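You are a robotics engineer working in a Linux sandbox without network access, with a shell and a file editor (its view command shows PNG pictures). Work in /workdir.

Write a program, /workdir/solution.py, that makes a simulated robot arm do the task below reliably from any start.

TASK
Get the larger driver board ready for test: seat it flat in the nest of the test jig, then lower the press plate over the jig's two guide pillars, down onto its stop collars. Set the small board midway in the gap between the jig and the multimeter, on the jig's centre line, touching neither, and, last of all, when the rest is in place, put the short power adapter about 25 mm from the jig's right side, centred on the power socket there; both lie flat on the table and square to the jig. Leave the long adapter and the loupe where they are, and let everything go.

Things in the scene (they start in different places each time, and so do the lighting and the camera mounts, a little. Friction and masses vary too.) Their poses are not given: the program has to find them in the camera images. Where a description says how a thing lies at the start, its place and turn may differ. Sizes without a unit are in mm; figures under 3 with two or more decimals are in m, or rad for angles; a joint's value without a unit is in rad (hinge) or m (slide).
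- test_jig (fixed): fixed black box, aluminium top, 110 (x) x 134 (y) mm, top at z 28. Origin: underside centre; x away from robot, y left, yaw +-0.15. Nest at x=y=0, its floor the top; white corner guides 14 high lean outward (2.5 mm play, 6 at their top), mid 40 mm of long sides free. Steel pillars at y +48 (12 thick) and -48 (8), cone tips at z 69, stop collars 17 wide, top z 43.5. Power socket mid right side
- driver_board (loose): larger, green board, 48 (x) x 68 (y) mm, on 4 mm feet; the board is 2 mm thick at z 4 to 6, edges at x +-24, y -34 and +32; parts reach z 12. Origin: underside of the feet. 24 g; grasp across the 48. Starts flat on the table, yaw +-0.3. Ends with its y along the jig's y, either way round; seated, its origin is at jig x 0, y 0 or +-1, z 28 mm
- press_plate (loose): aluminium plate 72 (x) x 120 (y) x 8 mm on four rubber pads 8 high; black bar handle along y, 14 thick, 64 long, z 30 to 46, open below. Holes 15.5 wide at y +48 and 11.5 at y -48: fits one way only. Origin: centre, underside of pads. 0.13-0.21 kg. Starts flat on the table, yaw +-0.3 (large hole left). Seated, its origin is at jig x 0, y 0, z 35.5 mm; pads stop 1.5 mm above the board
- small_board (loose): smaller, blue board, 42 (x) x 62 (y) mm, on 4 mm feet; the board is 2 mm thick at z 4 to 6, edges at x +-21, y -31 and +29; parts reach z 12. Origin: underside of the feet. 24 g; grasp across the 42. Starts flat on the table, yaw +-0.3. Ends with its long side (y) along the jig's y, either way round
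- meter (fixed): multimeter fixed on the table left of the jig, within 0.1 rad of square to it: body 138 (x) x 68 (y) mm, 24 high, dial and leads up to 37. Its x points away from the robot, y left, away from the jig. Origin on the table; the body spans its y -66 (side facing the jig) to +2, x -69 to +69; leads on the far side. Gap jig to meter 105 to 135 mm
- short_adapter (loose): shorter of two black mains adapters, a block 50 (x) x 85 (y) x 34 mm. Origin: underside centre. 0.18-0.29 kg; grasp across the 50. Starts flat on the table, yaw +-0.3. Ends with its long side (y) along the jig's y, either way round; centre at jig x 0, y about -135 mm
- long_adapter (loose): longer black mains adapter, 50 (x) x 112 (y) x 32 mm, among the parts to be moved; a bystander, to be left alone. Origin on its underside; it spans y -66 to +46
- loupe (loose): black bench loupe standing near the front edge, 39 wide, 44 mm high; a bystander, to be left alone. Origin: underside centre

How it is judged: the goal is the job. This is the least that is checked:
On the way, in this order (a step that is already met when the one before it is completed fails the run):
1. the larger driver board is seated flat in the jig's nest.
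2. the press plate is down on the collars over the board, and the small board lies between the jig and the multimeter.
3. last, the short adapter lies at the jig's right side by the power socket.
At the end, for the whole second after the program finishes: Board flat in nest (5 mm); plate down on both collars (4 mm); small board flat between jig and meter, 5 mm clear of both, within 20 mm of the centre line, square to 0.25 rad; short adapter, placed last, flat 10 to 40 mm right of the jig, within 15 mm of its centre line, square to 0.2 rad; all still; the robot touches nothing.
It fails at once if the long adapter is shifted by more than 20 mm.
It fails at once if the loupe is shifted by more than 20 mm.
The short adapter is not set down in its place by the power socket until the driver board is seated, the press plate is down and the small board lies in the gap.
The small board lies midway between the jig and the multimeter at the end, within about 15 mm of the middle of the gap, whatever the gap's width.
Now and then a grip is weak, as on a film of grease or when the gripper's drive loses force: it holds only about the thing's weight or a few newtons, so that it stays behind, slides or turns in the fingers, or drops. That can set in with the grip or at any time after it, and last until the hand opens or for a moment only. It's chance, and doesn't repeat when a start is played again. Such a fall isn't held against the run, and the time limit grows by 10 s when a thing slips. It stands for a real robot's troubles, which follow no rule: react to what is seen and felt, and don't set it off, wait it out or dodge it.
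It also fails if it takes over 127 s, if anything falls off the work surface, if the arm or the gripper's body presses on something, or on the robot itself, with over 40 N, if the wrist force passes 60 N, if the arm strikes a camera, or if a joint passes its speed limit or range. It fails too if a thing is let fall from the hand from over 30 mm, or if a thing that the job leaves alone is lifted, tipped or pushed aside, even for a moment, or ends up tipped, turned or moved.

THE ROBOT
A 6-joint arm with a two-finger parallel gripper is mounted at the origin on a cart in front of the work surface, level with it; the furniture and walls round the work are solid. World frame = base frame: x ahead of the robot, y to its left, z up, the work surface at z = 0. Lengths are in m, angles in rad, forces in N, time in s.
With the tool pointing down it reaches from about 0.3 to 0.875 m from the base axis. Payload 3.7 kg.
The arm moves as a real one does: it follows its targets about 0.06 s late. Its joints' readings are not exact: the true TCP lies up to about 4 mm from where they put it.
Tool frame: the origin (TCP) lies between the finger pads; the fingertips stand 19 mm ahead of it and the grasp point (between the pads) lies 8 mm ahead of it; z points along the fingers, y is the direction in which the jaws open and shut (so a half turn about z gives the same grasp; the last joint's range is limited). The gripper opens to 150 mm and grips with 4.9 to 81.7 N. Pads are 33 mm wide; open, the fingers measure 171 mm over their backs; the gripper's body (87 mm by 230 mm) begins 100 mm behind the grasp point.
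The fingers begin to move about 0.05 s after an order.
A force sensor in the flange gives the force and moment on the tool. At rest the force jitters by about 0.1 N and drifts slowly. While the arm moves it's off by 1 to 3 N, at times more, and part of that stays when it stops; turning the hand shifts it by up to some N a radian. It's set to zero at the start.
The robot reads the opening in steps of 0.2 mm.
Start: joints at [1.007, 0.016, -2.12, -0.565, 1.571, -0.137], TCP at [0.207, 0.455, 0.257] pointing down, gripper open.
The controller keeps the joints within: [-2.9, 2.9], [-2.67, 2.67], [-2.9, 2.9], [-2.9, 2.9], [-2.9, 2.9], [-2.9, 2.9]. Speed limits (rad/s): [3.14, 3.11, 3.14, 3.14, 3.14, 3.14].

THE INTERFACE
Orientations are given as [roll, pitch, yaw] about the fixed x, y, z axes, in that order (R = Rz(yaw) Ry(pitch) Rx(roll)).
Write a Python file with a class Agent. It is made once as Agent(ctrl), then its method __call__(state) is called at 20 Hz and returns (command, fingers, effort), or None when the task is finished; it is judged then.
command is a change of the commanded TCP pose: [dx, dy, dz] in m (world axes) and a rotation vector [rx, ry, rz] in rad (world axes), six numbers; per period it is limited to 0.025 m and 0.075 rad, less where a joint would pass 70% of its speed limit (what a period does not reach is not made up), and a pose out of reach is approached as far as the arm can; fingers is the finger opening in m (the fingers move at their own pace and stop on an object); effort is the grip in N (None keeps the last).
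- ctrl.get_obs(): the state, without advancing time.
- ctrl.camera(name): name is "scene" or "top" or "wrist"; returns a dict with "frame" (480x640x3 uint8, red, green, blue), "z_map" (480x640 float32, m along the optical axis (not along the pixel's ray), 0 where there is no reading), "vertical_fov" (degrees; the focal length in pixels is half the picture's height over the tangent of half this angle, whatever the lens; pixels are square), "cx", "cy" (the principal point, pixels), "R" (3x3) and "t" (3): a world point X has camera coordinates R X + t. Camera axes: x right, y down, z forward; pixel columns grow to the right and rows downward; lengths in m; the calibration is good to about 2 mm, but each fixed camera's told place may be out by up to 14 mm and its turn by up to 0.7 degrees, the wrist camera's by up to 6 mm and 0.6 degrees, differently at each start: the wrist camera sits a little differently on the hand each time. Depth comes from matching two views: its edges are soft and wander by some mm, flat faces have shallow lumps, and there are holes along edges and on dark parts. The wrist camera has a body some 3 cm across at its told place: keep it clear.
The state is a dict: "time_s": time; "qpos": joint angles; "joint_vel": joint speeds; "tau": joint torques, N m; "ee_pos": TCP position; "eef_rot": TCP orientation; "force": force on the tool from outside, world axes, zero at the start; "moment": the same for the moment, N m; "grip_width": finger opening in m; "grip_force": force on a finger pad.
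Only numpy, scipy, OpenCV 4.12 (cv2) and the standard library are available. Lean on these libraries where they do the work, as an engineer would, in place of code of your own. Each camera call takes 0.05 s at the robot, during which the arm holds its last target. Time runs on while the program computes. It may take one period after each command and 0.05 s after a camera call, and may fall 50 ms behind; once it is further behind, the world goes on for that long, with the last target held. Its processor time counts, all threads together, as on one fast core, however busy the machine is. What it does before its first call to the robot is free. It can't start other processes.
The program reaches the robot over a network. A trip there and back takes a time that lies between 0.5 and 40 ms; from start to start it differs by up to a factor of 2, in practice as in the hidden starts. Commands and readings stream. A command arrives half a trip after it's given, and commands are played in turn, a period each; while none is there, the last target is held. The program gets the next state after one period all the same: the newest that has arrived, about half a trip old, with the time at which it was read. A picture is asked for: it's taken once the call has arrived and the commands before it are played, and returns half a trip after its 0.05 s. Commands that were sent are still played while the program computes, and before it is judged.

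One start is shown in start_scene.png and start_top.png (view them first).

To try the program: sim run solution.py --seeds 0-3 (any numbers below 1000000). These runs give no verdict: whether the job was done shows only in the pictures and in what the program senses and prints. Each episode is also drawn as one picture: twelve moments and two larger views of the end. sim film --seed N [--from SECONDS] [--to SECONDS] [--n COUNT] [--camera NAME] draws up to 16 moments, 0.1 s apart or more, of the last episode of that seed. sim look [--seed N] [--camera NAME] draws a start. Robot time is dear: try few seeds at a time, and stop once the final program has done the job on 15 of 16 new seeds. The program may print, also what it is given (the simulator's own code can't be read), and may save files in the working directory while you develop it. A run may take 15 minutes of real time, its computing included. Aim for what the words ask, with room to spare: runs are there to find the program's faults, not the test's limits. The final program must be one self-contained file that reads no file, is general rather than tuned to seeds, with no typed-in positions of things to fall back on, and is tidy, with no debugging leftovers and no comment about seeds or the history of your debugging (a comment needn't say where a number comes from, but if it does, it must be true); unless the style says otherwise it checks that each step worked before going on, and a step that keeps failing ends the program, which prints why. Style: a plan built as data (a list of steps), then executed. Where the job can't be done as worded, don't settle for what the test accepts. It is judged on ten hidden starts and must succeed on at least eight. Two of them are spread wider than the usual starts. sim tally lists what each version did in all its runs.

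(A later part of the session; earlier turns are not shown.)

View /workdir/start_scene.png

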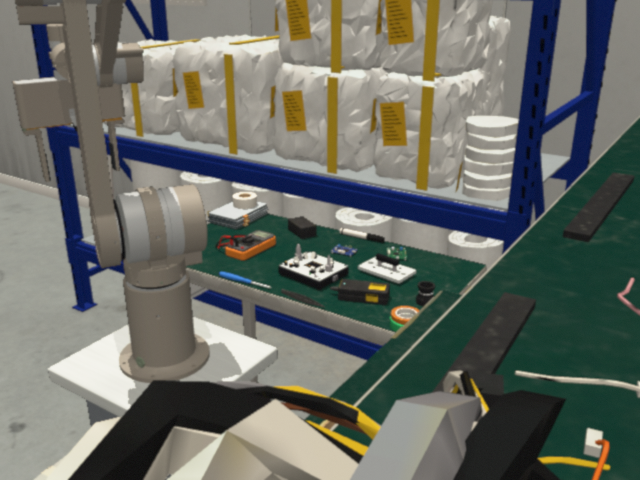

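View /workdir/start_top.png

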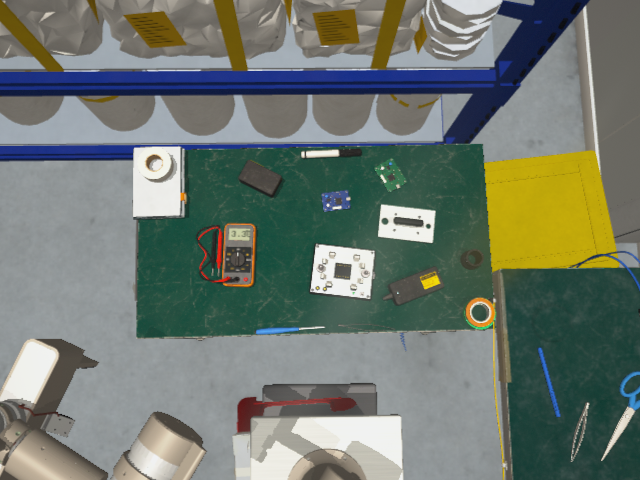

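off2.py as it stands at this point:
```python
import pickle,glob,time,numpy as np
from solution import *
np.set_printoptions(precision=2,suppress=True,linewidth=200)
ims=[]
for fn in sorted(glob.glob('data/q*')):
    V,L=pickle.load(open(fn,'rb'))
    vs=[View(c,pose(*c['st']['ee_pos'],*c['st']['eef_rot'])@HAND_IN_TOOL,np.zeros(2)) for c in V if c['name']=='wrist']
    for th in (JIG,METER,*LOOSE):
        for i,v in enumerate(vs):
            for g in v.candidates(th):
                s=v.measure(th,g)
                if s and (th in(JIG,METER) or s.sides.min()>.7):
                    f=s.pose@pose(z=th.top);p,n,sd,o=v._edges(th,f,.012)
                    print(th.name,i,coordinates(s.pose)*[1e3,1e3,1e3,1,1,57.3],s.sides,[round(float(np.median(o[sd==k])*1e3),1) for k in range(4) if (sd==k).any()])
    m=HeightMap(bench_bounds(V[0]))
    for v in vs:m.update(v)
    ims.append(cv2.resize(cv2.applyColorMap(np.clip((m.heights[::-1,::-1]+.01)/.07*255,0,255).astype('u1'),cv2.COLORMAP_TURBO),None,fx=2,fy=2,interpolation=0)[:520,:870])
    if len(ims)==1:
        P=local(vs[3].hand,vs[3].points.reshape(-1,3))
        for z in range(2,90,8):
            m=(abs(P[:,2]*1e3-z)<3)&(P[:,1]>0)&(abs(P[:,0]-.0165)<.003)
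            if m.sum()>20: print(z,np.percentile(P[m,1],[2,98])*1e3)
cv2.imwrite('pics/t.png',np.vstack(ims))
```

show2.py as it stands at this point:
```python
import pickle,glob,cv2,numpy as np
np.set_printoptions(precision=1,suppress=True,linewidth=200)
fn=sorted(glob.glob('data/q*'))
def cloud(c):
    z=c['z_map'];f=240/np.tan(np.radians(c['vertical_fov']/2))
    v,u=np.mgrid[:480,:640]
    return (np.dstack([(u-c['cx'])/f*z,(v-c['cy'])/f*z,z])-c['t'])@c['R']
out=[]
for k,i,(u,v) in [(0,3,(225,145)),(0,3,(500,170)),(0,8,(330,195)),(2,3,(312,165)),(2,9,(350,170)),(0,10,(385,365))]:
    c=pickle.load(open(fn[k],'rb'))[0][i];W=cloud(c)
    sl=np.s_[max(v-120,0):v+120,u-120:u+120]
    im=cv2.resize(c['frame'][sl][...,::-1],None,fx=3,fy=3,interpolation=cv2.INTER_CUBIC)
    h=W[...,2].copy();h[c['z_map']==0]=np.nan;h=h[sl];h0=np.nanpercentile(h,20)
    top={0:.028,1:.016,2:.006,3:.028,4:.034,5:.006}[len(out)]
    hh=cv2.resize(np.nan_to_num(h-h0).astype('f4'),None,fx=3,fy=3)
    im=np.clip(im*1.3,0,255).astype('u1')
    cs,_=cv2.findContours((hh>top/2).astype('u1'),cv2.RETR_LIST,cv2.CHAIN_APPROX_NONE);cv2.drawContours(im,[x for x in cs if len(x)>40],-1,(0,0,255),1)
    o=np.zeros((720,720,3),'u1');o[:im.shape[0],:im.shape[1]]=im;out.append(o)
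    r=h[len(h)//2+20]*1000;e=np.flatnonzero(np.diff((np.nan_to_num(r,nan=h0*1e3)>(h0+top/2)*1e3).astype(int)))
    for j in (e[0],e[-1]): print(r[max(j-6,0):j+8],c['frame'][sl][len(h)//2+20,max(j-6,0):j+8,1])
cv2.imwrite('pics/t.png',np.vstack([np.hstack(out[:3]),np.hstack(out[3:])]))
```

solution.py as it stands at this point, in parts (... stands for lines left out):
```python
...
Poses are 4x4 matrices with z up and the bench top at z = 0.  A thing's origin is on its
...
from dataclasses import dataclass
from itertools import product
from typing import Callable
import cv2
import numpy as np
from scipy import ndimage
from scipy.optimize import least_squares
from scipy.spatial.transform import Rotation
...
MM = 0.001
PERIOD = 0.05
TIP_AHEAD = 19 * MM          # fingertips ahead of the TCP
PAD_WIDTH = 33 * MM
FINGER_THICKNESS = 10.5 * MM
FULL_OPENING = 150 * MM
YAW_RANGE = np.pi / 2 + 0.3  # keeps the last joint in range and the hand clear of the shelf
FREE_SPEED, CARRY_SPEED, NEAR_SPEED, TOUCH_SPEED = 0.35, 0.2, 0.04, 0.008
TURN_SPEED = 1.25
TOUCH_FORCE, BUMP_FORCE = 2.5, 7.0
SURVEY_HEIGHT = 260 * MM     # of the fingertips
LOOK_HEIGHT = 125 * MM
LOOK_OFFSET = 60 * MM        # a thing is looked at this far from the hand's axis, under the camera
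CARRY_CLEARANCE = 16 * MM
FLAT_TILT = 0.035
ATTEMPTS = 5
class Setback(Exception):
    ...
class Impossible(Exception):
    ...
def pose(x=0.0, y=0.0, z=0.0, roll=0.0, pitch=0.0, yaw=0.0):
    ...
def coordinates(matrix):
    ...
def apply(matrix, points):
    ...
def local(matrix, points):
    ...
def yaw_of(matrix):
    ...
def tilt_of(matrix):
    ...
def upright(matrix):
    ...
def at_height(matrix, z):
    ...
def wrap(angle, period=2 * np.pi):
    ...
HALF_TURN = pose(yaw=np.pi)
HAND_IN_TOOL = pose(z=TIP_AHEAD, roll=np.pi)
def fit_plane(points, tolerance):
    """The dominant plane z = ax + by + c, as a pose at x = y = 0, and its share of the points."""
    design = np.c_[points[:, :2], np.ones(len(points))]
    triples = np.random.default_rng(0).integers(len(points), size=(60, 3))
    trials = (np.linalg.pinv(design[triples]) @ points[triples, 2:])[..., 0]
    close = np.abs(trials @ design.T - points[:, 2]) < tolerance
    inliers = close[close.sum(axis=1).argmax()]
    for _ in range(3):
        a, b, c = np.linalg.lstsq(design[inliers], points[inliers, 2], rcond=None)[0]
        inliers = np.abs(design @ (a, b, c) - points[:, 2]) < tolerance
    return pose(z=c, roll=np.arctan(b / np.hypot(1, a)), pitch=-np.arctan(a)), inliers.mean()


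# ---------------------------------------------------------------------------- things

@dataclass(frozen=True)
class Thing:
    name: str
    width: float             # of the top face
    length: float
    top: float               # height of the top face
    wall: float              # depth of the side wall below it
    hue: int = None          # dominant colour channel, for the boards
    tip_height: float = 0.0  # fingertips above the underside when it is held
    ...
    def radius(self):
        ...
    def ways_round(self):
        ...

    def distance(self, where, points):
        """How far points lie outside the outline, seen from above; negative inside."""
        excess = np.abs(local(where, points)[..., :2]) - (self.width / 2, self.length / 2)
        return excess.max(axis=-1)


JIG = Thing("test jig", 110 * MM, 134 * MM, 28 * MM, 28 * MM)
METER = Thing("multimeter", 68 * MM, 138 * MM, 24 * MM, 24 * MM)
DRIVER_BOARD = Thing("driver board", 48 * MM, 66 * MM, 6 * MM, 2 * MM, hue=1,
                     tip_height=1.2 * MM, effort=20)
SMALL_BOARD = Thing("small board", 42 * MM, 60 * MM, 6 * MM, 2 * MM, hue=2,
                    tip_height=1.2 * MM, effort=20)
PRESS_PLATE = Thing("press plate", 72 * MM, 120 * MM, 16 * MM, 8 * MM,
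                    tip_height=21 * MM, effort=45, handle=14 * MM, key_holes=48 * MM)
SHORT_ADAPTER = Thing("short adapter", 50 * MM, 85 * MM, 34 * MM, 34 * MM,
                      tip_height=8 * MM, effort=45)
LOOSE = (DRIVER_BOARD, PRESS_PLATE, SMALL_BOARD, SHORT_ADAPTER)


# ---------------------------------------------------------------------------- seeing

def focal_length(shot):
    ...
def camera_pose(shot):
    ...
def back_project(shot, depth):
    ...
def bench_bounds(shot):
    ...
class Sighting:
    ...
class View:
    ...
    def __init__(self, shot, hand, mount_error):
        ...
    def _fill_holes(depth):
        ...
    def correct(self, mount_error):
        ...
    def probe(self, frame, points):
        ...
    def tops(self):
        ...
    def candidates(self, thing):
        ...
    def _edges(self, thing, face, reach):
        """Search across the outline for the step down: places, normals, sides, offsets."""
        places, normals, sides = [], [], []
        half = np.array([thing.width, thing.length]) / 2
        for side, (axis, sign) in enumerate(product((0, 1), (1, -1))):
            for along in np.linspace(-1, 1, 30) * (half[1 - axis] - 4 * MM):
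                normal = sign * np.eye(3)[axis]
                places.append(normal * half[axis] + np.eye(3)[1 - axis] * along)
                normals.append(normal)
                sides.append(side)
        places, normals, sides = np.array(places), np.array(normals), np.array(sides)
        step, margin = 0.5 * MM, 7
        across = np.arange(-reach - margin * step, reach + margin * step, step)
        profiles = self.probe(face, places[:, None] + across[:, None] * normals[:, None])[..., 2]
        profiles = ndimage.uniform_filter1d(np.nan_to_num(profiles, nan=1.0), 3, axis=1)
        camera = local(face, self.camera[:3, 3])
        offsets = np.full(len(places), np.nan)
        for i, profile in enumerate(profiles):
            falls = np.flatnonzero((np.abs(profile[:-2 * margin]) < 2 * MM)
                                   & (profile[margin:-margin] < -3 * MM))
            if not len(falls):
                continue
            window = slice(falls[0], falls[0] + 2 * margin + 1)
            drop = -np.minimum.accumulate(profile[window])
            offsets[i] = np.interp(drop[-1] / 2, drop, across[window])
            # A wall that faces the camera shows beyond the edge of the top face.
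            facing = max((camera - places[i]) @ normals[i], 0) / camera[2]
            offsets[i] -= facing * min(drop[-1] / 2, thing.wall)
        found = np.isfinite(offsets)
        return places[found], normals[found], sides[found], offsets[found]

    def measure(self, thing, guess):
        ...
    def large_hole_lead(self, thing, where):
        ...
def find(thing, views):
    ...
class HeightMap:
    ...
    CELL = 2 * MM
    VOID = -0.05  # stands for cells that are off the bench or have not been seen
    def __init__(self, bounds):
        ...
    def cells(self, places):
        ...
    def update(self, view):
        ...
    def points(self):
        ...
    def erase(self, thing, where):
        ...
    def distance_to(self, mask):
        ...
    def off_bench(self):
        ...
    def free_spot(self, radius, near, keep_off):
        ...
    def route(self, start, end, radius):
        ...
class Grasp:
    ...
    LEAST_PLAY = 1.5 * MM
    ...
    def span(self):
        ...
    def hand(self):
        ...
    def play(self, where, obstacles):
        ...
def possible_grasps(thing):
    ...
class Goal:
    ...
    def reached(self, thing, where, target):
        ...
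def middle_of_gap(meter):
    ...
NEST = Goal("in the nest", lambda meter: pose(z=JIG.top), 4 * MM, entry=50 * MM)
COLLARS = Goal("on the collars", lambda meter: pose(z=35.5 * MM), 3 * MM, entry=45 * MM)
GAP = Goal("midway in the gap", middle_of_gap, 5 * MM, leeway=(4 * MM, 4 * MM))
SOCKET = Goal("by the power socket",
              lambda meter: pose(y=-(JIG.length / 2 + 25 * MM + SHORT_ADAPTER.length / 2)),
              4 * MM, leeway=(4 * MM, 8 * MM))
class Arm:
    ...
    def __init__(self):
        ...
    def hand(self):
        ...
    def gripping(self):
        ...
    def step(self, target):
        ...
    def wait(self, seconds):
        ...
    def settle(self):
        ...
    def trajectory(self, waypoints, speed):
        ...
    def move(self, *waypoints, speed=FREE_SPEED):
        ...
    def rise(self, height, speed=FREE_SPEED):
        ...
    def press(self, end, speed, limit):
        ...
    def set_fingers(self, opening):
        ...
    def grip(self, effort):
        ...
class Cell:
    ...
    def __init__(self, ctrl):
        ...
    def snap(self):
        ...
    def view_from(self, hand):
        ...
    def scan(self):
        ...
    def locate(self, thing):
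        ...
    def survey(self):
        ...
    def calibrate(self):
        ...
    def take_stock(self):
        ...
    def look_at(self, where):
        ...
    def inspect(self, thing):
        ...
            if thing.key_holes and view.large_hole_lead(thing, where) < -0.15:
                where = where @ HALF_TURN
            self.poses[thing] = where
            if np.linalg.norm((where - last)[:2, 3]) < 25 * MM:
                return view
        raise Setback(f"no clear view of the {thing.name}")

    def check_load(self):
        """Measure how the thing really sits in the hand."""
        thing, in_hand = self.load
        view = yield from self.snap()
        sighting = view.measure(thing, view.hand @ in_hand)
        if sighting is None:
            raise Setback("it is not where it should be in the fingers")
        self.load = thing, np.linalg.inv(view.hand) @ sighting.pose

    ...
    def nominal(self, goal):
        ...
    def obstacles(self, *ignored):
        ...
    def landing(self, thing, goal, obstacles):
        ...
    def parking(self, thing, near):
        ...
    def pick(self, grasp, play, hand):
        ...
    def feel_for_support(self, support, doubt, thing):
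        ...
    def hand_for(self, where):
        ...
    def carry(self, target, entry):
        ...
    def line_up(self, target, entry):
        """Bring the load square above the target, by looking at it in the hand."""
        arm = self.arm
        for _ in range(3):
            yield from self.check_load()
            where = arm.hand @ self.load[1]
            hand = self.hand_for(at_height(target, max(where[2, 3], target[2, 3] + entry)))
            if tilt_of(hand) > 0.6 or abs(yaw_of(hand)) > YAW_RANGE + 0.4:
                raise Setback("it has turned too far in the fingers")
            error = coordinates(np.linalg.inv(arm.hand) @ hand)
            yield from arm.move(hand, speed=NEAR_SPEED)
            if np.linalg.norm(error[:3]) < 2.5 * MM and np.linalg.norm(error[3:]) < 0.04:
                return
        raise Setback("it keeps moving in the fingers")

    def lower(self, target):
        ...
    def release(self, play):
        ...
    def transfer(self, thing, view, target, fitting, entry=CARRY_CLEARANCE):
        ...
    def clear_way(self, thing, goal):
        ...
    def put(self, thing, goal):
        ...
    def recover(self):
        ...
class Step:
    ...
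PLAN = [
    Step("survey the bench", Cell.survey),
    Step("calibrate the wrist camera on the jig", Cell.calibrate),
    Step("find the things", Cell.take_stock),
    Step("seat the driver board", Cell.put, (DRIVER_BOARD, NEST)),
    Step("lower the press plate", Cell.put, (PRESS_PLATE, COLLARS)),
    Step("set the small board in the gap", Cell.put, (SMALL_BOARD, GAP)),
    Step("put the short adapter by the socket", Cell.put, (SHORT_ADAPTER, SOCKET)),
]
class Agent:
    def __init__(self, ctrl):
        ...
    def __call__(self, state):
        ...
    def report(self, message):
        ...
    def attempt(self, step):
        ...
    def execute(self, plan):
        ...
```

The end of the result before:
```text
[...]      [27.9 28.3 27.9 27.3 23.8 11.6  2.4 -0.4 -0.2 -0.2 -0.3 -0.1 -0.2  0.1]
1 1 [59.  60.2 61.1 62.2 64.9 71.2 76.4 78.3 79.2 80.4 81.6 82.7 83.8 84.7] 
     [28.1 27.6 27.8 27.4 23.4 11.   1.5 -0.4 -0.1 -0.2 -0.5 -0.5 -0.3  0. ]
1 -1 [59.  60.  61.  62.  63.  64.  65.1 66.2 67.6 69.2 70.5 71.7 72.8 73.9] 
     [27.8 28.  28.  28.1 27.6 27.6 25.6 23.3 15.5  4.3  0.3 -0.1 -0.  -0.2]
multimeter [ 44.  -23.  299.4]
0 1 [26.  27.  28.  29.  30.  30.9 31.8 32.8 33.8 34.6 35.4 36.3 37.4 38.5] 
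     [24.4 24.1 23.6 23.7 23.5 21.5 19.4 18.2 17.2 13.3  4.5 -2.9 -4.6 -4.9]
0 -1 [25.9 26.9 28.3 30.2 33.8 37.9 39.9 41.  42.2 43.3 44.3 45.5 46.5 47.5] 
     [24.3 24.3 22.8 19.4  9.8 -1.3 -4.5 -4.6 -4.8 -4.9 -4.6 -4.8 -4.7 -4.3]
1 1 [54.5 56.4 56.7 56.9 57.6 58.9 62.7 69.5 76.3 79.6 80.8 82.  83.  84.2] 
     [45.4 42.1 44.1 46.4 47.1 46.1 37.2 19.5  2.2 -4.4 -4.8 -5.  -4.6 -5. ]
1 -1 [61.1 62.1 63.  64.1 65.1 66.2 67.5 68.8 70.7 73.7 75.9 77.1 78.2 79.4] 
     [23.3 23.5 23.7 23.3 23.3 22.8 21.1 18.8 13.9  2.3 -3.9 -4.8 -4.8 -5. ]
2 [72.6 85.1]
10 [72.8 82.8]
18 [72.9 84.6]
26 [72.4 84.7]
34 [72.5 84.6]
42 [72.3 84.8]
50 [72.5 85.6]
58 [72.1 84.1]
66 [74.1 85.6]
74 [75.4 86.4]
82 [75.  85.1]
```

```bash
cd /workdir; python3 - <<'E'
s=open('solution.py').read()
s=s.replace('''    wall: float              # depth of the side wall below it
''','''    wall: float              # depth of the side wall below it
    rim: float = 0.0         # depth at which a bevelled or stepped edge reaches the full size
''')
s=s.replace('''    width: float             # of the top face
    length: float
''','''    width: float
    length: float
''')
s=s.replace('28 * MM, 28 * MM)','28 * MM, 28 * MM, rim=6 * MM)').replace('24 * MM, 24 * MM)','29 * MM, 29 * MM, rim=11 * MM)').replace('34 * MM, 34 * MM,\n','34 * MM, 34 * MM, rim=2 * MM,\n')
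s=s.replace('''            # A wall that faces the camera shows beyond the edge of the top face.
            facing = max((camera - places[i]) @ normals[i], 0) / camera[2]
            offsets[i] -= facing * min(drop[-1] / 2, thing.wall)
''','''            # The step is seen on the wall if that faces the camera, otherwise at the rim.
            facing = (camera - places[i]) @ normals[i] / camera[2]
            offsets[i] -= facing * (min(drop[-1] / 2, thing.wall) if facing > 0 else thing.rim)
''')
open('solution.py','w').write(s)
E
OMP_NUM_THREADS=1 python3 off2.py | grep -E "jig|meter"
cat > tail.py <<'E'


# ---- development logging
import pickle, time, traceback
np.set_printoptions(precision=2, suppress=True, linewidth=200)
_LOG = dict(views=[], ticks=[], notes=[])
def fmt(p): return coordinates(p) * [1e3, 1e3, 1e3, 57.3, 57.3, 57.3]
def note(c, *a):
    m = '%6.1f   ' % c.arm.state['time_s'] + ' '.join(str(x) for x in a); _LOG['notes'].append(m)
    if VERBOSE: print(m)
def _wrap(name, after):
    f = getattr(Cell, name)
    def g(self, *a, **k):
        r = yield from f(self, *a, **k)
        after(self, r, *a)
        return r
    setattr(Cell, name, g)
    return g
_wrap('snap', lambda c, v: _LOG['views'].append((c.arm.state['time_s'], v.shot, v.hand, c.mount_error.copy(), c.load and (c.load[0].name, c.load[1]))))
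_wrap('inspect', lambda c, v, t: note(c, 'inspect', t.name, fmt(c.poses[t]), 'in jig', fmt(np.linalg.inv(c.poses[JIG]) @ c.poses[t]), 'holes %.2f' % v.large_hole_lead(t, c.poses[t]) if t.key_holes else ''))
_wrap('pick', lambda c, r, g, p, h: note(c, 'picked', g.lengthwise, g.shift, p * 1e3, 'level', c.arm.bench_level, 'w', c.arm.state['grip_width'], c.arm.state['grip_force'], fmt(c.load[1]), 'mount', c.mount_error * 1e3))
_wrap('check_load', lambda c, r: note(c, 'load', fmt(c.load[1])))
_wrap('lower', lambda c, r, t: note(c, 'lowered %.1f' % (r * 1e3)))
_Agent = Agent
class Agent(_Agent):
    def report(self, m):
        super().report(m); _LOG['notes'].append('%6.1f %s' % (self.cell.arm.state['time_s'], m))
    def __call__(self, st):
        try: r = super().__call__(st)
        except Exception:
            traceback.print_exc(); print(traceback.format_exc()); r = None
        _LOG['ticks'].append((dict(st), coordinates(self.cell.arm.target), self.cell.arm.opening))
        if r is None:
            fn = 'data/r%d.pkl' % (time.time() * 1000 % 1e8); print(fn)
            _LOG['map'] = self.cell.map and self.cell.map.heights; _LOG['bounds'] = self.cell.bounds
            pickle.dump(_LOG, open(fn, 'wb'))
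        return r
VERBOSE = True
E
cat solution.py tail.py > dev.py; sim run dev.py --seeds 0
```

```text
test jig 1 [434.1   65.44   0.2    0.     0.   171.63] [1.   0.97 1.   1.  ] [-0.4, -0.5, -0.6, -0.4]
multimeter 0 [478.6  292.53  -0.29   0.     0.    84.5 ] [0.93 0.93 0.4  0.87] [-0.7, -0.6, -0.2, -0.1]
test jig 1 [465.67 -16.2    0.17   0.     0.   173.89] [0.97 0.97 0.87 1.  ] [-0.4, -0.6, -0.5, -0.2]
test jig 2 [468.27 -16.44   0.1    0.     0.   173.93] [0.97 0.9  0.87 0.97] [-0.6, -0.6, -0.5, -0.4]
test jig 3 [468.31 -19.51   0.13   0.     0.   174.09] [0.93 0.97 1.   0.87] [-0.6, -0.5, -0.4, -0.4]
test jig 4 [468.19 -19.52   0.14   0.     0.   173.89] [0.97 0.97 0.93 0.87] [-0.7, -0.6, -0.4, -0.4]
test jig 9 [468.39 -18.9    0.14   0.     0.   173.98] [0.77 1.   0.93 0.7 ] [-1.2, -0.5, -0.8, -0.6]
multimeter 0 [479.39 198.01  -0.2    0.     0.    80.13] [0.9  0.   0.43 0.87] [-0.1, -1.8, -0.5, -0.2]
multimeter 7 [487.64 -17.85  -0.74   0.     0.    -6.59] [0.47 0.   0.   0.87] [-0.2, 12.1, -0.0]
test jig 1 [495.48  52.65   0.28   0.     0.     4.31] [1.   1.   1.   0.97] [-0.5, -0.3, -0.3, -0.5]
test jig 2 [493.6   48.66   0.2    0.     0.     4.55] [0.97 0.93 0.43 0.97] [-0.4, -0.6, -0.2, -0.1]
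test jig 3 [489.44  51.66   0.17   0.     0.     4.79] [0.9  0.97 0.   1.  ] [-0.4, -0.3, -3.1, 0.1]
test jig 9 [489.2   50.28   0.19   0.     0.     4.4 ] [0.87 0.6  0.43 0.9 ] [-0.8, -0.6, -1.1, -0.6]
multimeter 0 [485.32 283.52  -0.21   0.     0.    98.96] [0.87 0.87 0.33 0.9 ] [-0.7, -0.7, 0.5, 0.3]
seed 0: ran (66.22 s, 0.7 s of it while the program computed)
  peaks (forces smoothed over 0.04 s; joint_speed as a share of its limit): {'wrist_N': 17.41, 'joint_speed': 0.52}
  printed:
       5.6 s  survey the bench: done
      10.6 s  calibrate the wrist camera on the jig: done
      10.6 s  find the things: done
      13.3   inspect driver board [620.95 217.94  -0.26   0.     0.   105.87] in jig [163.7  174.72  -0.26   0.     0.   114.29] 
      17.7   picked False 0.0 [7. 7.] level 0.0027498507906202393 w 0.047522999999999996 19.98075306415558 [-0.08  0.   -0.76 -0.01  0.01 90.01] mount [3.42 0.43]
      20.2   load [ 0.05 -0.44  0.22  0.02 -0.02 89.98]
      23.1   lowered -0.8
      25.3   inspect driver board [432.98  68.42  27.74   0.     0.   172.29] in jig [  -0.36   -0.71   27.74    0.      0.   -179.31] 
      25.3 s  seat the driver board: done
      27.4   inspect press plate [ 618.69   52.72    0.06    0.      0.   -114.97] in jig [ 185.65   10.95    0.06    0.      0.   -106.56] holes 0.48
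      30.7   picked False 0.0 [7. 7.] level 0.0027498507906202393 w 0.013888 45.000096559524536 [ -0.03   0.   -20.51   0.03   0.   -90.01] mount [3.42 0.43]
      33.6   load [  0.2   -0.43 -19.77   0.02  -0.04 -89.67]
      36.2   lowered -0.0
      38.6   inspect press plate [433.35  68.76  35.49   0.     0.    -8.61] in jig [-0.04 -0.31 35.49  0.    0.   -0.19] holes 0.88
      38.6 s  lower the press plate: done
      40.2   inspect small board [ 655.87 -234.51   -0.15    0.      0.     95.27] in jig [ 264.48 -267.75   -0.15    0.      0.    103.69] 
      44.7   picked False 0.0 [7. 7.] level 0.0027498507906202393 w 0.041447 19.93918240070343 [ 0.08  0.   -0.56 -0.03  0.02 90.01] mount [3.42 0.43]
      48.8   load [ 0.17 -0.53  0.31 -0.02  0.04 89.11]
      50.6   lowered -0.3
      53.0   inspect small board [452.44 199.34  -0.13   0.     0.   172.3 ] in jig [  -0.27  131.65   -0.13    0.      0.   -179.31] 
      53.0 s  set the small board in the gap: done
      55.4   inspect short adapter [576.32 -47.39  -0.03   0.     0.    40.36] in jig [158.39 -94.29  -0.03   0.     0.    48.78] 
      58.9   picked False 0.0 [7. 7.] level 0.0027498507906202393 w 0.049909999999999996 44.97293293476105 [-0.07  0.   -7.43 -0.03 -0.01 90.01] mount [3.42 0.43]
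      60.8   load [ 0.3  -0.29 -9.58 -0.02  0.03 89.92]
      62.5   lowered 0.0
      64.8   inspect short adapter [413.75 -63.85  -0.02   0.     0.    -8.55] in jig [  -0.02 -134.37   -0.02    0.      0.     -0.13] 
      64.8 s  put the short adapter by the socket: done
      64.8 s  the job is done
    data/r22517597.pkl
seed 0 drawn, picture: /workdir/pics/film_5_0.png
1 run
```

View /workdir/pics/film_5_0.png

```bash
cd /workdir; cat > rep.py <<'E'
import pickle,sys,numpy as np,cv2
from solution import *
np.set_printoptions(precision=2,suppress=True,linewidth=220)
L=pickle.load(open(sys.argv[1],'rb'))
if sys.argv[2]=='t':
    for a,b in zip(sys.argv[3::2],sys.argv[4::2]):
        for st,tg,op in L['ticks']:
            if float(a)<=st['time_s']<=float(b): print('%.2f'%st['time_s'],st['ee_pos']*1e3-[0,0,19],'tz %.2f'%(tg[2]*1e3),st['force'],'w %.1f/%.1f gf %.1f'%(st['grip_width']*1e3,op*1e3,st['grip_force']))
        print()
else:
    ims=[]
    for t,shot,h,m,ld in L['views']:
        if float(sys.argv[3])<=t<=float(sys.argv[4]):
            im=np.clip(shot['frame'][...,::-1]*1.2,0,255).astype('u1').copy();cv2.putText(im,'%.1f'%t,(10,460),0,1,(0,0,255),2);ims.append(im)
    ims=ims[:16];n=4 if len(ims)>9 else 3
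    while len(ims)%n: ims.append(ims[0]*0)
    cv2.imwrite('pics/t.png',cv2.resize(np.vstack([np.hstack(ims[i:i+n]) for i in range(0,len(ims),n)]),None,fx=.8,fy=.8))
E
python3 rep.py data/r22517597.pkl v 18 70; python3 rep.py data/r22517597.pkl t 15.6 18.2 22.3 23.6 35.3 36.6 43.4 44.5 62 62.8
```

View /workdir/pics/t.png

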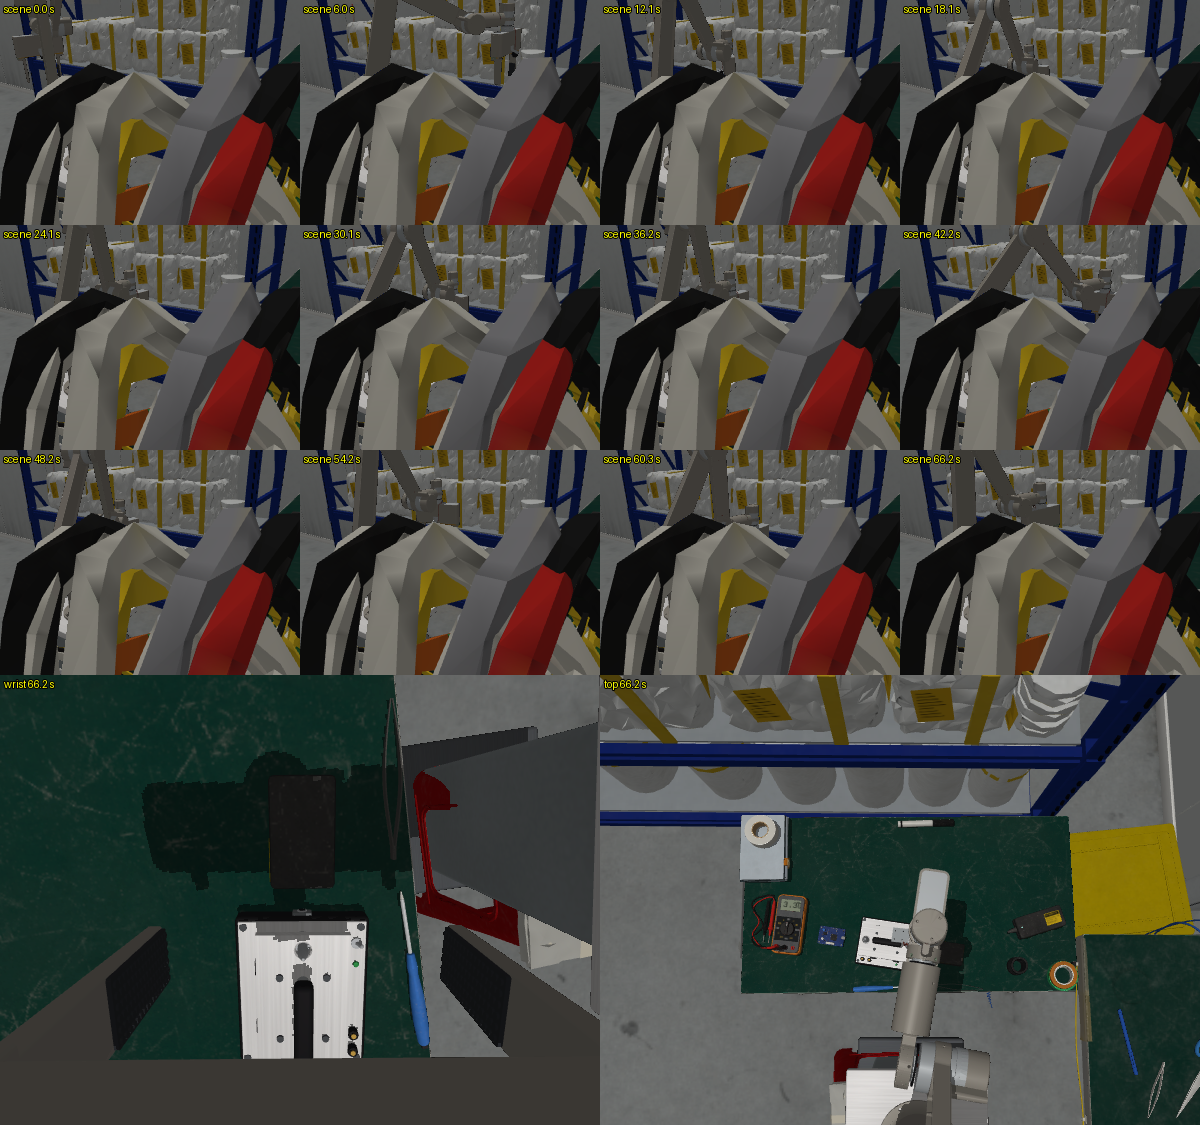

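```text
15.64 [621.3  217.83  31.41] tz 27.37 [ 7.23 -4.61  0.06] w 62.1/62.0 gf 0.0
15.69 [621.3  217.84  29.41] tz 25.37 [ 6.67 -4.4  -0.07] w 62.1/62.0 gf 0.0
15.74 [621.3  217.86  27.4 ] tz 23.37 [ 7.03 -4.25  0.63] w 62.1/62.0 gf 0.0
15.79 [621.31 217.86  25.41] tz 21.37 [ 6.69 -3.92 -0.11] w 62.1/62.0 gf 0.0
15.84 [621.3  217.89  23.41] tz 19.37 [ 6.03 -4.02  0.15] w 62.1/62.0 gf 0.0
15.89 [621.3  217.9   21.41] tz 17.37 [ 6.33 -4.14  0.12] w 62.1/62.0 gf 0.0
15.94 [621.3  217.95  19.41] tz 15.37 [ 6.29 -3.7   0.06] w 62.1/62.0 gf 0.0
15.99 [621.3  217.94  17.4 ] tz 13.37 [ 5.72 -4.19  0.56] w 62.1/62.0 gf 0.0
16.04 [621.29 217.96  15.39] tz 11.43 [ 6.59 -4.95  0.5 ] w 62.1/62.0 gf 0.0
16.09 [621.3  217.98  13.4 ] tz 9.70 [ 6.4  -3.96  0.47] w 62.1/62.0 gf 0.0
16.14 [621.27 217.99  11.42] tz 8.35 [ 6.42 -4.23  0.11] w 62.1/62.0 gf 0.0
16.19 [621.2  217.99   9.59] tz 7.50 [ 6.89 -4.47 -0.17] w 62.1/62.0 gf 0.0
16.24 [621.12 217.96   8.09] tz 7.08 [ 6.27 -4.58  0.26] w 62.1/62.0 gf 0.0
16.29 [621.06 217.94   7.08] tz 6.95 [ 6.08 -4.58  0.13] w 62.1/62.0 gf 0.0
16.34 [621.05 217.97   6.64] tz 6.94 [ 5.98 -4.56  0.19] w 62.1/62.0 gf 0.0
16.39 [621.14 217.98   6.67] tz 6.94 [ 5.65 -4.53  0.7 ] w 62.1/62.0 gf 0.0
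16.44 [621.17 217.98   6.69] tz 6.94 [ 5.63 -4.55  0.34] w 62.1/62.0 gf 0.0
16.49 [621.15 218.02   6.67] tz 6.92 [ 5.92 -4.49  0.41] w 62.1/62.0 gf 0.0
16.54 [621.16 218.01   6.68] tz 6.86 [ 5.78 -4.49  0.37] w 62.1/62.0 gf 0.0
16.59 [621.16 218.02   6.69] tz 6.71 [ 5.84 -4.52  0.26] w 62.1/62.0 gf 0.0
16.64 [621.16 218.     6.68] tz 6.46 [ 5.77 -4.22  0.44] w 62.1/62.0 gf 0.0
16.69 [621.27 218.04   6.78] tz 6.12 [ 5.55 -4.06  0.2 ] w 62.1/62.0 gf 0.0
16.74 [621.44 218.06   6.9 ] tz 5.74 [ 5.95 -4.34  0.42] w 62.1/62.0 gf 0.0
16.79 [621.52 218.08   6.8 ] tz 5.34 [ 5.88 -4.53 -0.13] w 62.1/62.0 gf 0.0
16.84 [621.56 218.09   6.47] tz 4.94 [ 6.41 -4.25  0.19] w 62.1/62.0 gf 0.0
16.89 [621.51 218.1    5.97] tz 4.54 [ 6.6 -4.7  0.3] w 62.1/62.0 gf 0.0
16.94 [621.46 218.08   5.42] tz 4.14 [ 6.03 -4.77 -0.02] w 62.1/62.0 gf 0.0
16.99 [621.43 218.06   4.88] tz 3.74 [ 6.25 -4.86  0.31] w 62.1/62.0 gf 0.0
17.04 [621.41 218.06   4.4 ] tz 3.34 [ 5.9  -4.81  0.86] w 62.1/62.0 gf 0.0
17.09 [621.39 218.07   3.93] tz 2.94 [ 6.29 -4.44  0.93] w 62.1/62.0 gf 0.0
17.14 [621.39 218.06   3.51] tz 2.54 [ 6.32 -3.98  0.69] w 62.1/62.0 gf 0.0
17.19 [621.39 218.07   3.1 ] tz 2.14 [ 6.22 -4.44  0.44] w 62.1/62.0 gf 0.0
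17.24 [621.39 218.05   2.7 ] tz 1.74 [ 6.23 -4.44  0.45] w 62.1/62.0 gf 0.0
17.29 [621.45 218.07   2.5 ] tz 2.70 [-5.36 -9.73 16.99] w 62.1/62.0 gf 8.5
17.34 [621.42 218.07   2.49] tz 1.15 [-2.21 -8.35 15.04] w 62.1/62.0 gf 7.4
17.39 [621.43 218.07   2.61] tz 1.15 [ 6.59 -4.73 -0.07] w 62.1/0.0 gf 0.0
17.44 [621.28 218.04   2.94] tz 1.15 [ 5.96 -4.92 -0.23] w 62.1/0.0 gf 0.0
17.49 [621.24 218.03   3.18] tz 1.15 [ 6.04 -5.   -0.1 ] w 58.2/0.0 gf 0.0
17.54 [621.16 218.04   3.2 ] tz 1.15 [ 6.12 -4.91  0.08] w 51.0/0.0 gf 0.0
17.59 [621.1  218.     3.18] tz 1.15 [ 6.17 -4.55 -0.24] w 47.5/0.0 gf 20.0
17.64 [621.06 217.98   3.2 ] tz 1.15 [ 6.12 -4.91 -0.66] w 47.5/0.0 gf 20.0
17.69 [621.03 217.98   3.24] tz 1.33 [ 5.87 -4.79 -0.85] w 47.5/0.0 gf 20.0
17.74 [621.05 217.99   3.38] tz 2.14 [ 5.56 -4.8  -0.59] w 47.5/0.0 gf 20.0
17.79 [620.99 217.97   3.61] tz 4.01 [ 5.8  -4.68 -0.81] w 47.5/0.0 gf 20.0
17.84 [620.84 217.95   4.25] tz 7.14 [ 6.06 -4.07 -1.01] w 47.5/0.0 gf 20.0
17.89 [620.62 217.88   5.77] tz 11.21 [ 6.53 -3.46 -1.58] w 47.5/0.0 gf 20.0
17.94 [620.38 217.82   8.55] tz 15.43 [ 6.25 -3.92 -0.84] w 47.5/0.0 gf 20.0
17.99 [620.3  217.82  12.62] tz 18.91 [ 5.66 -3.65 -1.23] w 47.5/0.0 gf 20.0
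18.04 [620.65 217.88  17.51] tz 21.21 [ 6.1  -4.28 -0.46] w 47.5/0.0 gf 20.0
18.09 [621.31 218.07  22.2 ] tz 22.38 [ 5.42 -4.64  0.33] w 47.5/0.0 gf 20.0
18.14 [621.97 218.21  25.66] tz 22.77 [ 5.47 -4.51  0.25] w 47.5/0.0 gf 20.0
18.19 [622.24 218.28  27.34] tz 22.84 [ 5.7  -4.88 -0.34] w 47.5/0.0 gf 20.0

22.34 [432.56  68.83  32.88] tz 30.78 [-2.37  0.63 -0.05] w 47.5/0.0 gf 20.0
22.39 [432.57  68.84  32.89] tz 30.76 [-2.7   0.3  -0.08] w 47.5/0.0 gf 20.0
22.44 [432.57  68.84  32.9 ] tz 30.70 [-2.55  0.56 -0.08] w 47.5/0.0 gf 20.0
22.49 [432.56  68.85  32.89] tz 30.55 [-2.59  0.55 -0.15] w 47.5/0.0 gf 20.0
22.54 [432.64  68.83  32.95] tz 30.30 [-2.55  0.23 -0.2 ] w 47.5/0.0 gf 20.0
22.59 [432.83  68.85  33.12] tz 29.96 [-2.9   0.37  0.25] w 47.5/0.0 gf 20.0
22.64 [433.15  68.83  33.31] tz 29.58 [-3.    0.17 -0.07] w 47.5/0.0 gf 20.0
22.69 [433.25  68.84  33.18] tz 29.18 [-2.83  0.22 -0.03] w 47.5/0.0 gf 20.0
22.74 [433.19  68.84  32.75] tz 28.78 [-2.7   0.15  0.11] w 47.5/0.0 gf 20.0
22.79 [433.07  68.84  32.19] tz 28.38 [-2.52  0.48 -0.34] w 47.5/0.0 gf 20.0
22.84 [432.94  68.85  31.6 ] tz 27.98 [-2.33  0.69 -0.1 ] w 47.5/0.0 gf 20.0
22.89 [432.86  68.85  31.06] tz 27.58 [-2.32  1.05  0.19] w 47.5/0.0 gf 20.0
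22.94 [432.79  68.85  30.55] tz 27.18 [-2.74  0.77  0.24] w 47.5/0.0 gf 20.0
22.99 [432.82  68.84  30.14] tz 26.78 [-3.44  0.45  1.89] w 47.5/0.0 gf 20.0
23.04 [432.93  68.86  29.83] tz 27.74 [-3.2   0.11  2.64] w 47.5/0.0 gf 20.0
23.09 [433.06  68.84  29.68] tz 27.74 [-2.23 -0.09  5.58] w 47.5/53.5 gf 22.4
23.14 [432.87  68.84  29.74] tz 27.74 [-2.64  0.28  0.47] w 47.5/53.5 gf 20.3
23.19 [432.63  68.86  29.76] tz 27.74 [-3.78  0.26  1.22] w 50.8/53.5 gf 0.5
23.24 [432.61  68.84  29.81] tz 27.74 [-2.88  0.    0.31] w 52.5/53.5 gf 0.0
23.29 [432.56  68.85  29.79] tz 27.92 [-2.94  0.53  0.49] w 53.2/53.5 gf 0.2
23.34 [432.49  68.84  29.78] tz 28.73 [-3.11  0.48  0.56] w 53.4/53.5 gf 0.3
23.39 [432.32  68.84  29.88] tz 30.60 [-2.82  0.44 -0.28] w 53.4/53.5 gf 0.0
23.44 [431.9   68.84  30.36] tz 33.73 [-2.81  0.78 -0.45] w 53.6/53.5 gf 0.0
23.49 [431.27  68.84  31.66] tz 37.92 [-2.56  1.2  -0.78] w 53.6/53.5 gf 0.0
23.54 [430.98  68.83  34.43] tz 42.74 [-2.23  0.76 -1.15] w 53.6/53.5 gf 0.0
23.59 [431.13  68.84  38.66] tz 47.55 [-1.36  0.32 -0.62] w 53.6/53.5 gf 0.0

35.30 [433.03  68.46  64.48] tz 59.19 [-3.63  0.17 -0.44] w 13.9/0.0 gf 45.0
35.35 [432.92  68.47  62.8 ] tz 58.57 [-2.36  0.13 -0.54] w 13.9/0.0 gf 45.0
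35.40 [432.77  68.47  61.5 ] tz 58.32 [-2.59  0.01 -1.77] w 13.9/0.0 gf 45.0
35.45 [432.72  68.46  60.78] tz 58.27 [-2.92  0.06 -1.49] w 13.9/0.0 gf 45.0
35.50 [432.81  68.46  60.64] tz 58.27 [-2.67 -0.06 -1.18] w 13.9/0.0 gf 45.0
35.55 [432.93  68.46  60.73] tz 58.27 [-2.79 -0.02 -1.11] w 13.9/0.0 gf 45.0
35.60 [432.93  68.47  60.73] tz 58.26 [-2.88 -0.06 -1.11] w 13.9/0.0 gf 45.0
35.65 [432.94  68.47  60.73] tz 58.20 [-2.8  -0.15 -1.23] w 13.9/0.0 gf 45.0
35.70 [432.94  68.47  60.74] tz 58.05 [-2.89 -0.2  -1.19] w 13.9/0.0 gf 45.0
35.75 [432.99  68.48  60.79] tz 57.80 [-2.76 -0.1  -1.6 ] w 13.9/0.0 gf 45.0
35.80 [433.23  68.47  60.98] tz 57.46 [-2.82 -0.08 -1.49] w 13.9/0.0 gf 45.0
35.85 [433.5   68.46  61.15] tz 57.07 [-3.13  0.04 -1.15] w 13.9/0.0 gf 45.0
35.90 [433.59  68.47  61.03] tz 56.67 [-3.13 -0.14 -0.74] w 13.9/0.0 gf 45.0
35.95 [433.54  68.47  60.6 ] tz 56.27 [-2.9   0.41 -0.83] w 13.9/0.0 gf 45.0
36.00 [433.41  68.48  60.04] tz 55.87 [-2.84  0.07 -0.49] w 13.9/0.0 gf 45.0
36.05 [433.31  68.47  59.47] tz 55.47 [-2.52  0.04 -0.72] w 13.9/0.0 gf 45.0
36.10 [433.2   68.46  58.9 ] tz 55.07 [-2.61  0.1  -0.71] w 13.9/0.0 gf 45.0
36.15 [433.16  68.47  58.43] tz 54.67 [-2.92  0.27 -0.84] w 13.9/0.0 gf 45.0
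36.20 [433.17  68.48  58.  ] tz 55.63 [-4.58  0.47  4.8 ] w 13.9/0.0 gf 45.0
36.25 [433.46  68.46  58.  ] tz 55.63 [-3.14  0.37  4.57] w 13.9/19.9 gf 45.0
36.30 [433.22  68.46  58.02] tz 55.63 [-2.22  0.55  0.01] w 13.9/19.9 gf 45.0
36.35 [433.02  68.47  58.06] tz 55.63 [-2.65  0.02  0.26] w 16.9/19.9 gf 0.0
36.40 [432.95  68.46  58.09] tz 55.63 [-2.33  0.49  0.07] w 18.9/19.9 gf 0.0
36.45 [432.9   68.48  58.07] tz 55.82 [-2.54  0.27  0.09] w 19.5/19.9 gf 0.0
36.50 [432.81  68.46  58.05] tz 56.63 [-2.4   0.55  0.17] w 19.7/19.9 gf 0.0
36.55 [432.6   68.47  58.12] tz 58.50 [-2.2   0.45  0.06] w 19.7/19.9 gf 0.0
36.60 [432.24  68.46  58.59] tz 61.63 [-2.41  0.82 -0.43] w 20.0/19.9 gf 0.0

43.40 [ 655.87 -234.46    6.85] tz 3.62 [ 7.15 -6.04 -0.09] w 56.0/56.0 gf 0.0
43.45 [ 655.81 -234.45    6.06] tz 3.55 [ 6.73 -5.61 -0.18] w 56.0/56.0 gf 0.0
43.50 [ 655.84 -234.46    5.79] tz 3.55 [ 6.96 -5.74  0.08] w 56.0/56.0 gf 0.0
43.55 [ 655.9  -234.5     5.86] tz 3.55 [ 6.65 -5.79  0.25] w 56.0/56.0 gf 0.0
43.60 [ 655.92 -234.48    5.87] tz 3.54 [ 6.39 -5.84  0.35] w 56.0/56.0 gf 0.0
43.65 [ 655.93 -234.5     5.87] tz 3.48 [ 6.45 -5.58  0.21] w 56.0/56.0 gf 0.0
43.70 [ 655.93 -234.51    5.87] tz 3.33 [ 6.49 -5.63  0.3 ] w 56.0/56.0 gf 0.0
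43.75 [ 655.92 -234.49    5.87] tz 3.08 [ 6.23 -5.75  0.02] w 56.0/56.0 gf 0.0
43.80 [ 656.02 -234.54    5.97] tz 2.74 [ 6.55 -5.69  0.38] w 56.0/56.0 gf 0.0
43.85 [ 656.15 -234.62    6.07] tz 2.35 [ 6.71 -5.79  0.17] w 56.0/56.0 gf 0.0
43.90 [ 656.24 -234.66    5.99] tz 1.95 [ 6.62 -5.77  0.27] w 56.0/56.0 gf 0.0
43.95 [ 656.26 -234.65    5.65] tz 1.55 [ 6.79 -5.94  0.26] w 56.0/56.0 gf 0.0
44.00 [ 656.22 -234.65    5.14] tz 1.15 [ 6.76 -6.28  0.32] w 56.0/56.0 gf 0.0
44.05 [ 656.18 -234.63    4.6 ] tz 0.75 [ 6.8  -6.63  0.29] w 56.0/56.0 gf 0.0
44.10 [ 656.15 -234.59    4.08] tz 0.35 [ 6.97 -6.24  0.31] w 56.0/56.0 gf 0.0
44.15 [ 656.12 -234.6     3.57] tz -0.05 [ 7.07 -5.89  0.03] w 56.0/56.0 gf 0.0
44.20 [ 656.11 -234.58    3.12] tz -0.45 [ 6.94 -5.74  0.26] w 56.0/56.0 gf 0.0
44.25 [ 656.11 -234.6     2.72] tz -0.85 [ 6.76 -5.71  1.56] w 56.0/56.0 gf 1.0
44.30 [ 656.17 -234.61    2.62] tz 0.11 [-5.38 -0.44 16.23] w 56.0/56.0 gf 8.1
44.35 [ 656.17 -234.61    2.63] tz 1.31 [-3.42 -1.31 14.59] w 56.0/56.0 gf 7.3
44.40 [ 656.19 -234.61    2.74] tz 1.31 [ 6.17 -5.66  0.4 ] w 56.0/0.0 gf 0.3
44.45 [ 656.12 -234.6     3.04] tz 1.31 [ 6.47 -5.53 -0.26] w 56.0/0.0 gf 0.0
44.50 [ 656.03 -234.54    3.15] tz 1.31 [ 6.99 -5.88  0.04] w 52.1/0.0 gf 0.0

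62.00 [413.34 -63.77  14.54] tz 12.35 [ -0.61 -17.61  -2.26] w 49.9/0.0 gf 45.0
62.05 [413.44 -63.83  14.64] tz 12.10 [ -0.8  -17.88  -2.02] w 49.9/0.0 gf 45.0
62.10 [413.65 -63.89  14.81] tz 11.76 [ -0.92 -17.81  -2.21] w 49.9/0.0 gf 45.0
62.15 [413.96 -63.98  15.05] tz 11.38 [ -1.01 -18.34  -1.9 ] w 49.9/0.0 gf 45.0
62.20 [414.15 -64.05  15.04] tz 10.98 [ -1.1  -17.75  -1.99] w 49.9/0.0 gf 45.0
62.25 [414.15 -64.06  14.67] tz 10.58 [ -1.07 -18.15  -1.86] w 49.9/0.0 gf 45.0
62.30 [414.01 -64.    14.1 ] tz 10.18 [ -0.78 -17.94  -1.96] w 49.9/0.0 gf 45.0
62.35 [413.87 -63.96  13.49] tz 9.78 [ -1.45 -17.94  -1.84] w 49.9/0.0 gf 45.0
62.40 [413.77 -63.93  12.93] tz 9.38 [ -1.24 -17.78  -1.63] w 49.9/0.0 gf 45.0
62.45 [413.74 -63.94  12.45] tz 10.34 [ -2.44 -18.25   2.09] w 49.9/0.0 gf 45.0
62.50 [413.93 -63.97  12.37] tz 10.34 [ -3.21 -18.2    6.04] w 49.9/55.9 gf 45.0
62.55 [413.83 -63.92  12.5 ] tz 10.34 [ -1.01 -18.15  -1.35] w 49.9/55.9 gf 45.0
62.60 [413.71 -63.88  12.61] tz 10.34 [ -1.4  -17.61  -0.09] w 52.9/55.9 gf 0.0
62.65 [413.69 -63.87  12.68] tz 10.34 [ -1.18 -18.2    0.41] w 54.9/55.9 gf 0.0
62.70 [413.64 -63.86  12.66] tz 10.52 [ -1.09 -18.09   0.16] w 55.6/55.9 gf 0.0
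62.75 [413.56 -63.84  12.62] tz 11.33 [ -1.35 -18.29   0.03] w 55.8/55.9 gf 0.0
62.80 [413.38 -63.77  12.68] tz 13.20 [ -0.66 -18.24   0.05] w 55.8/55.9 gf 0.0
```

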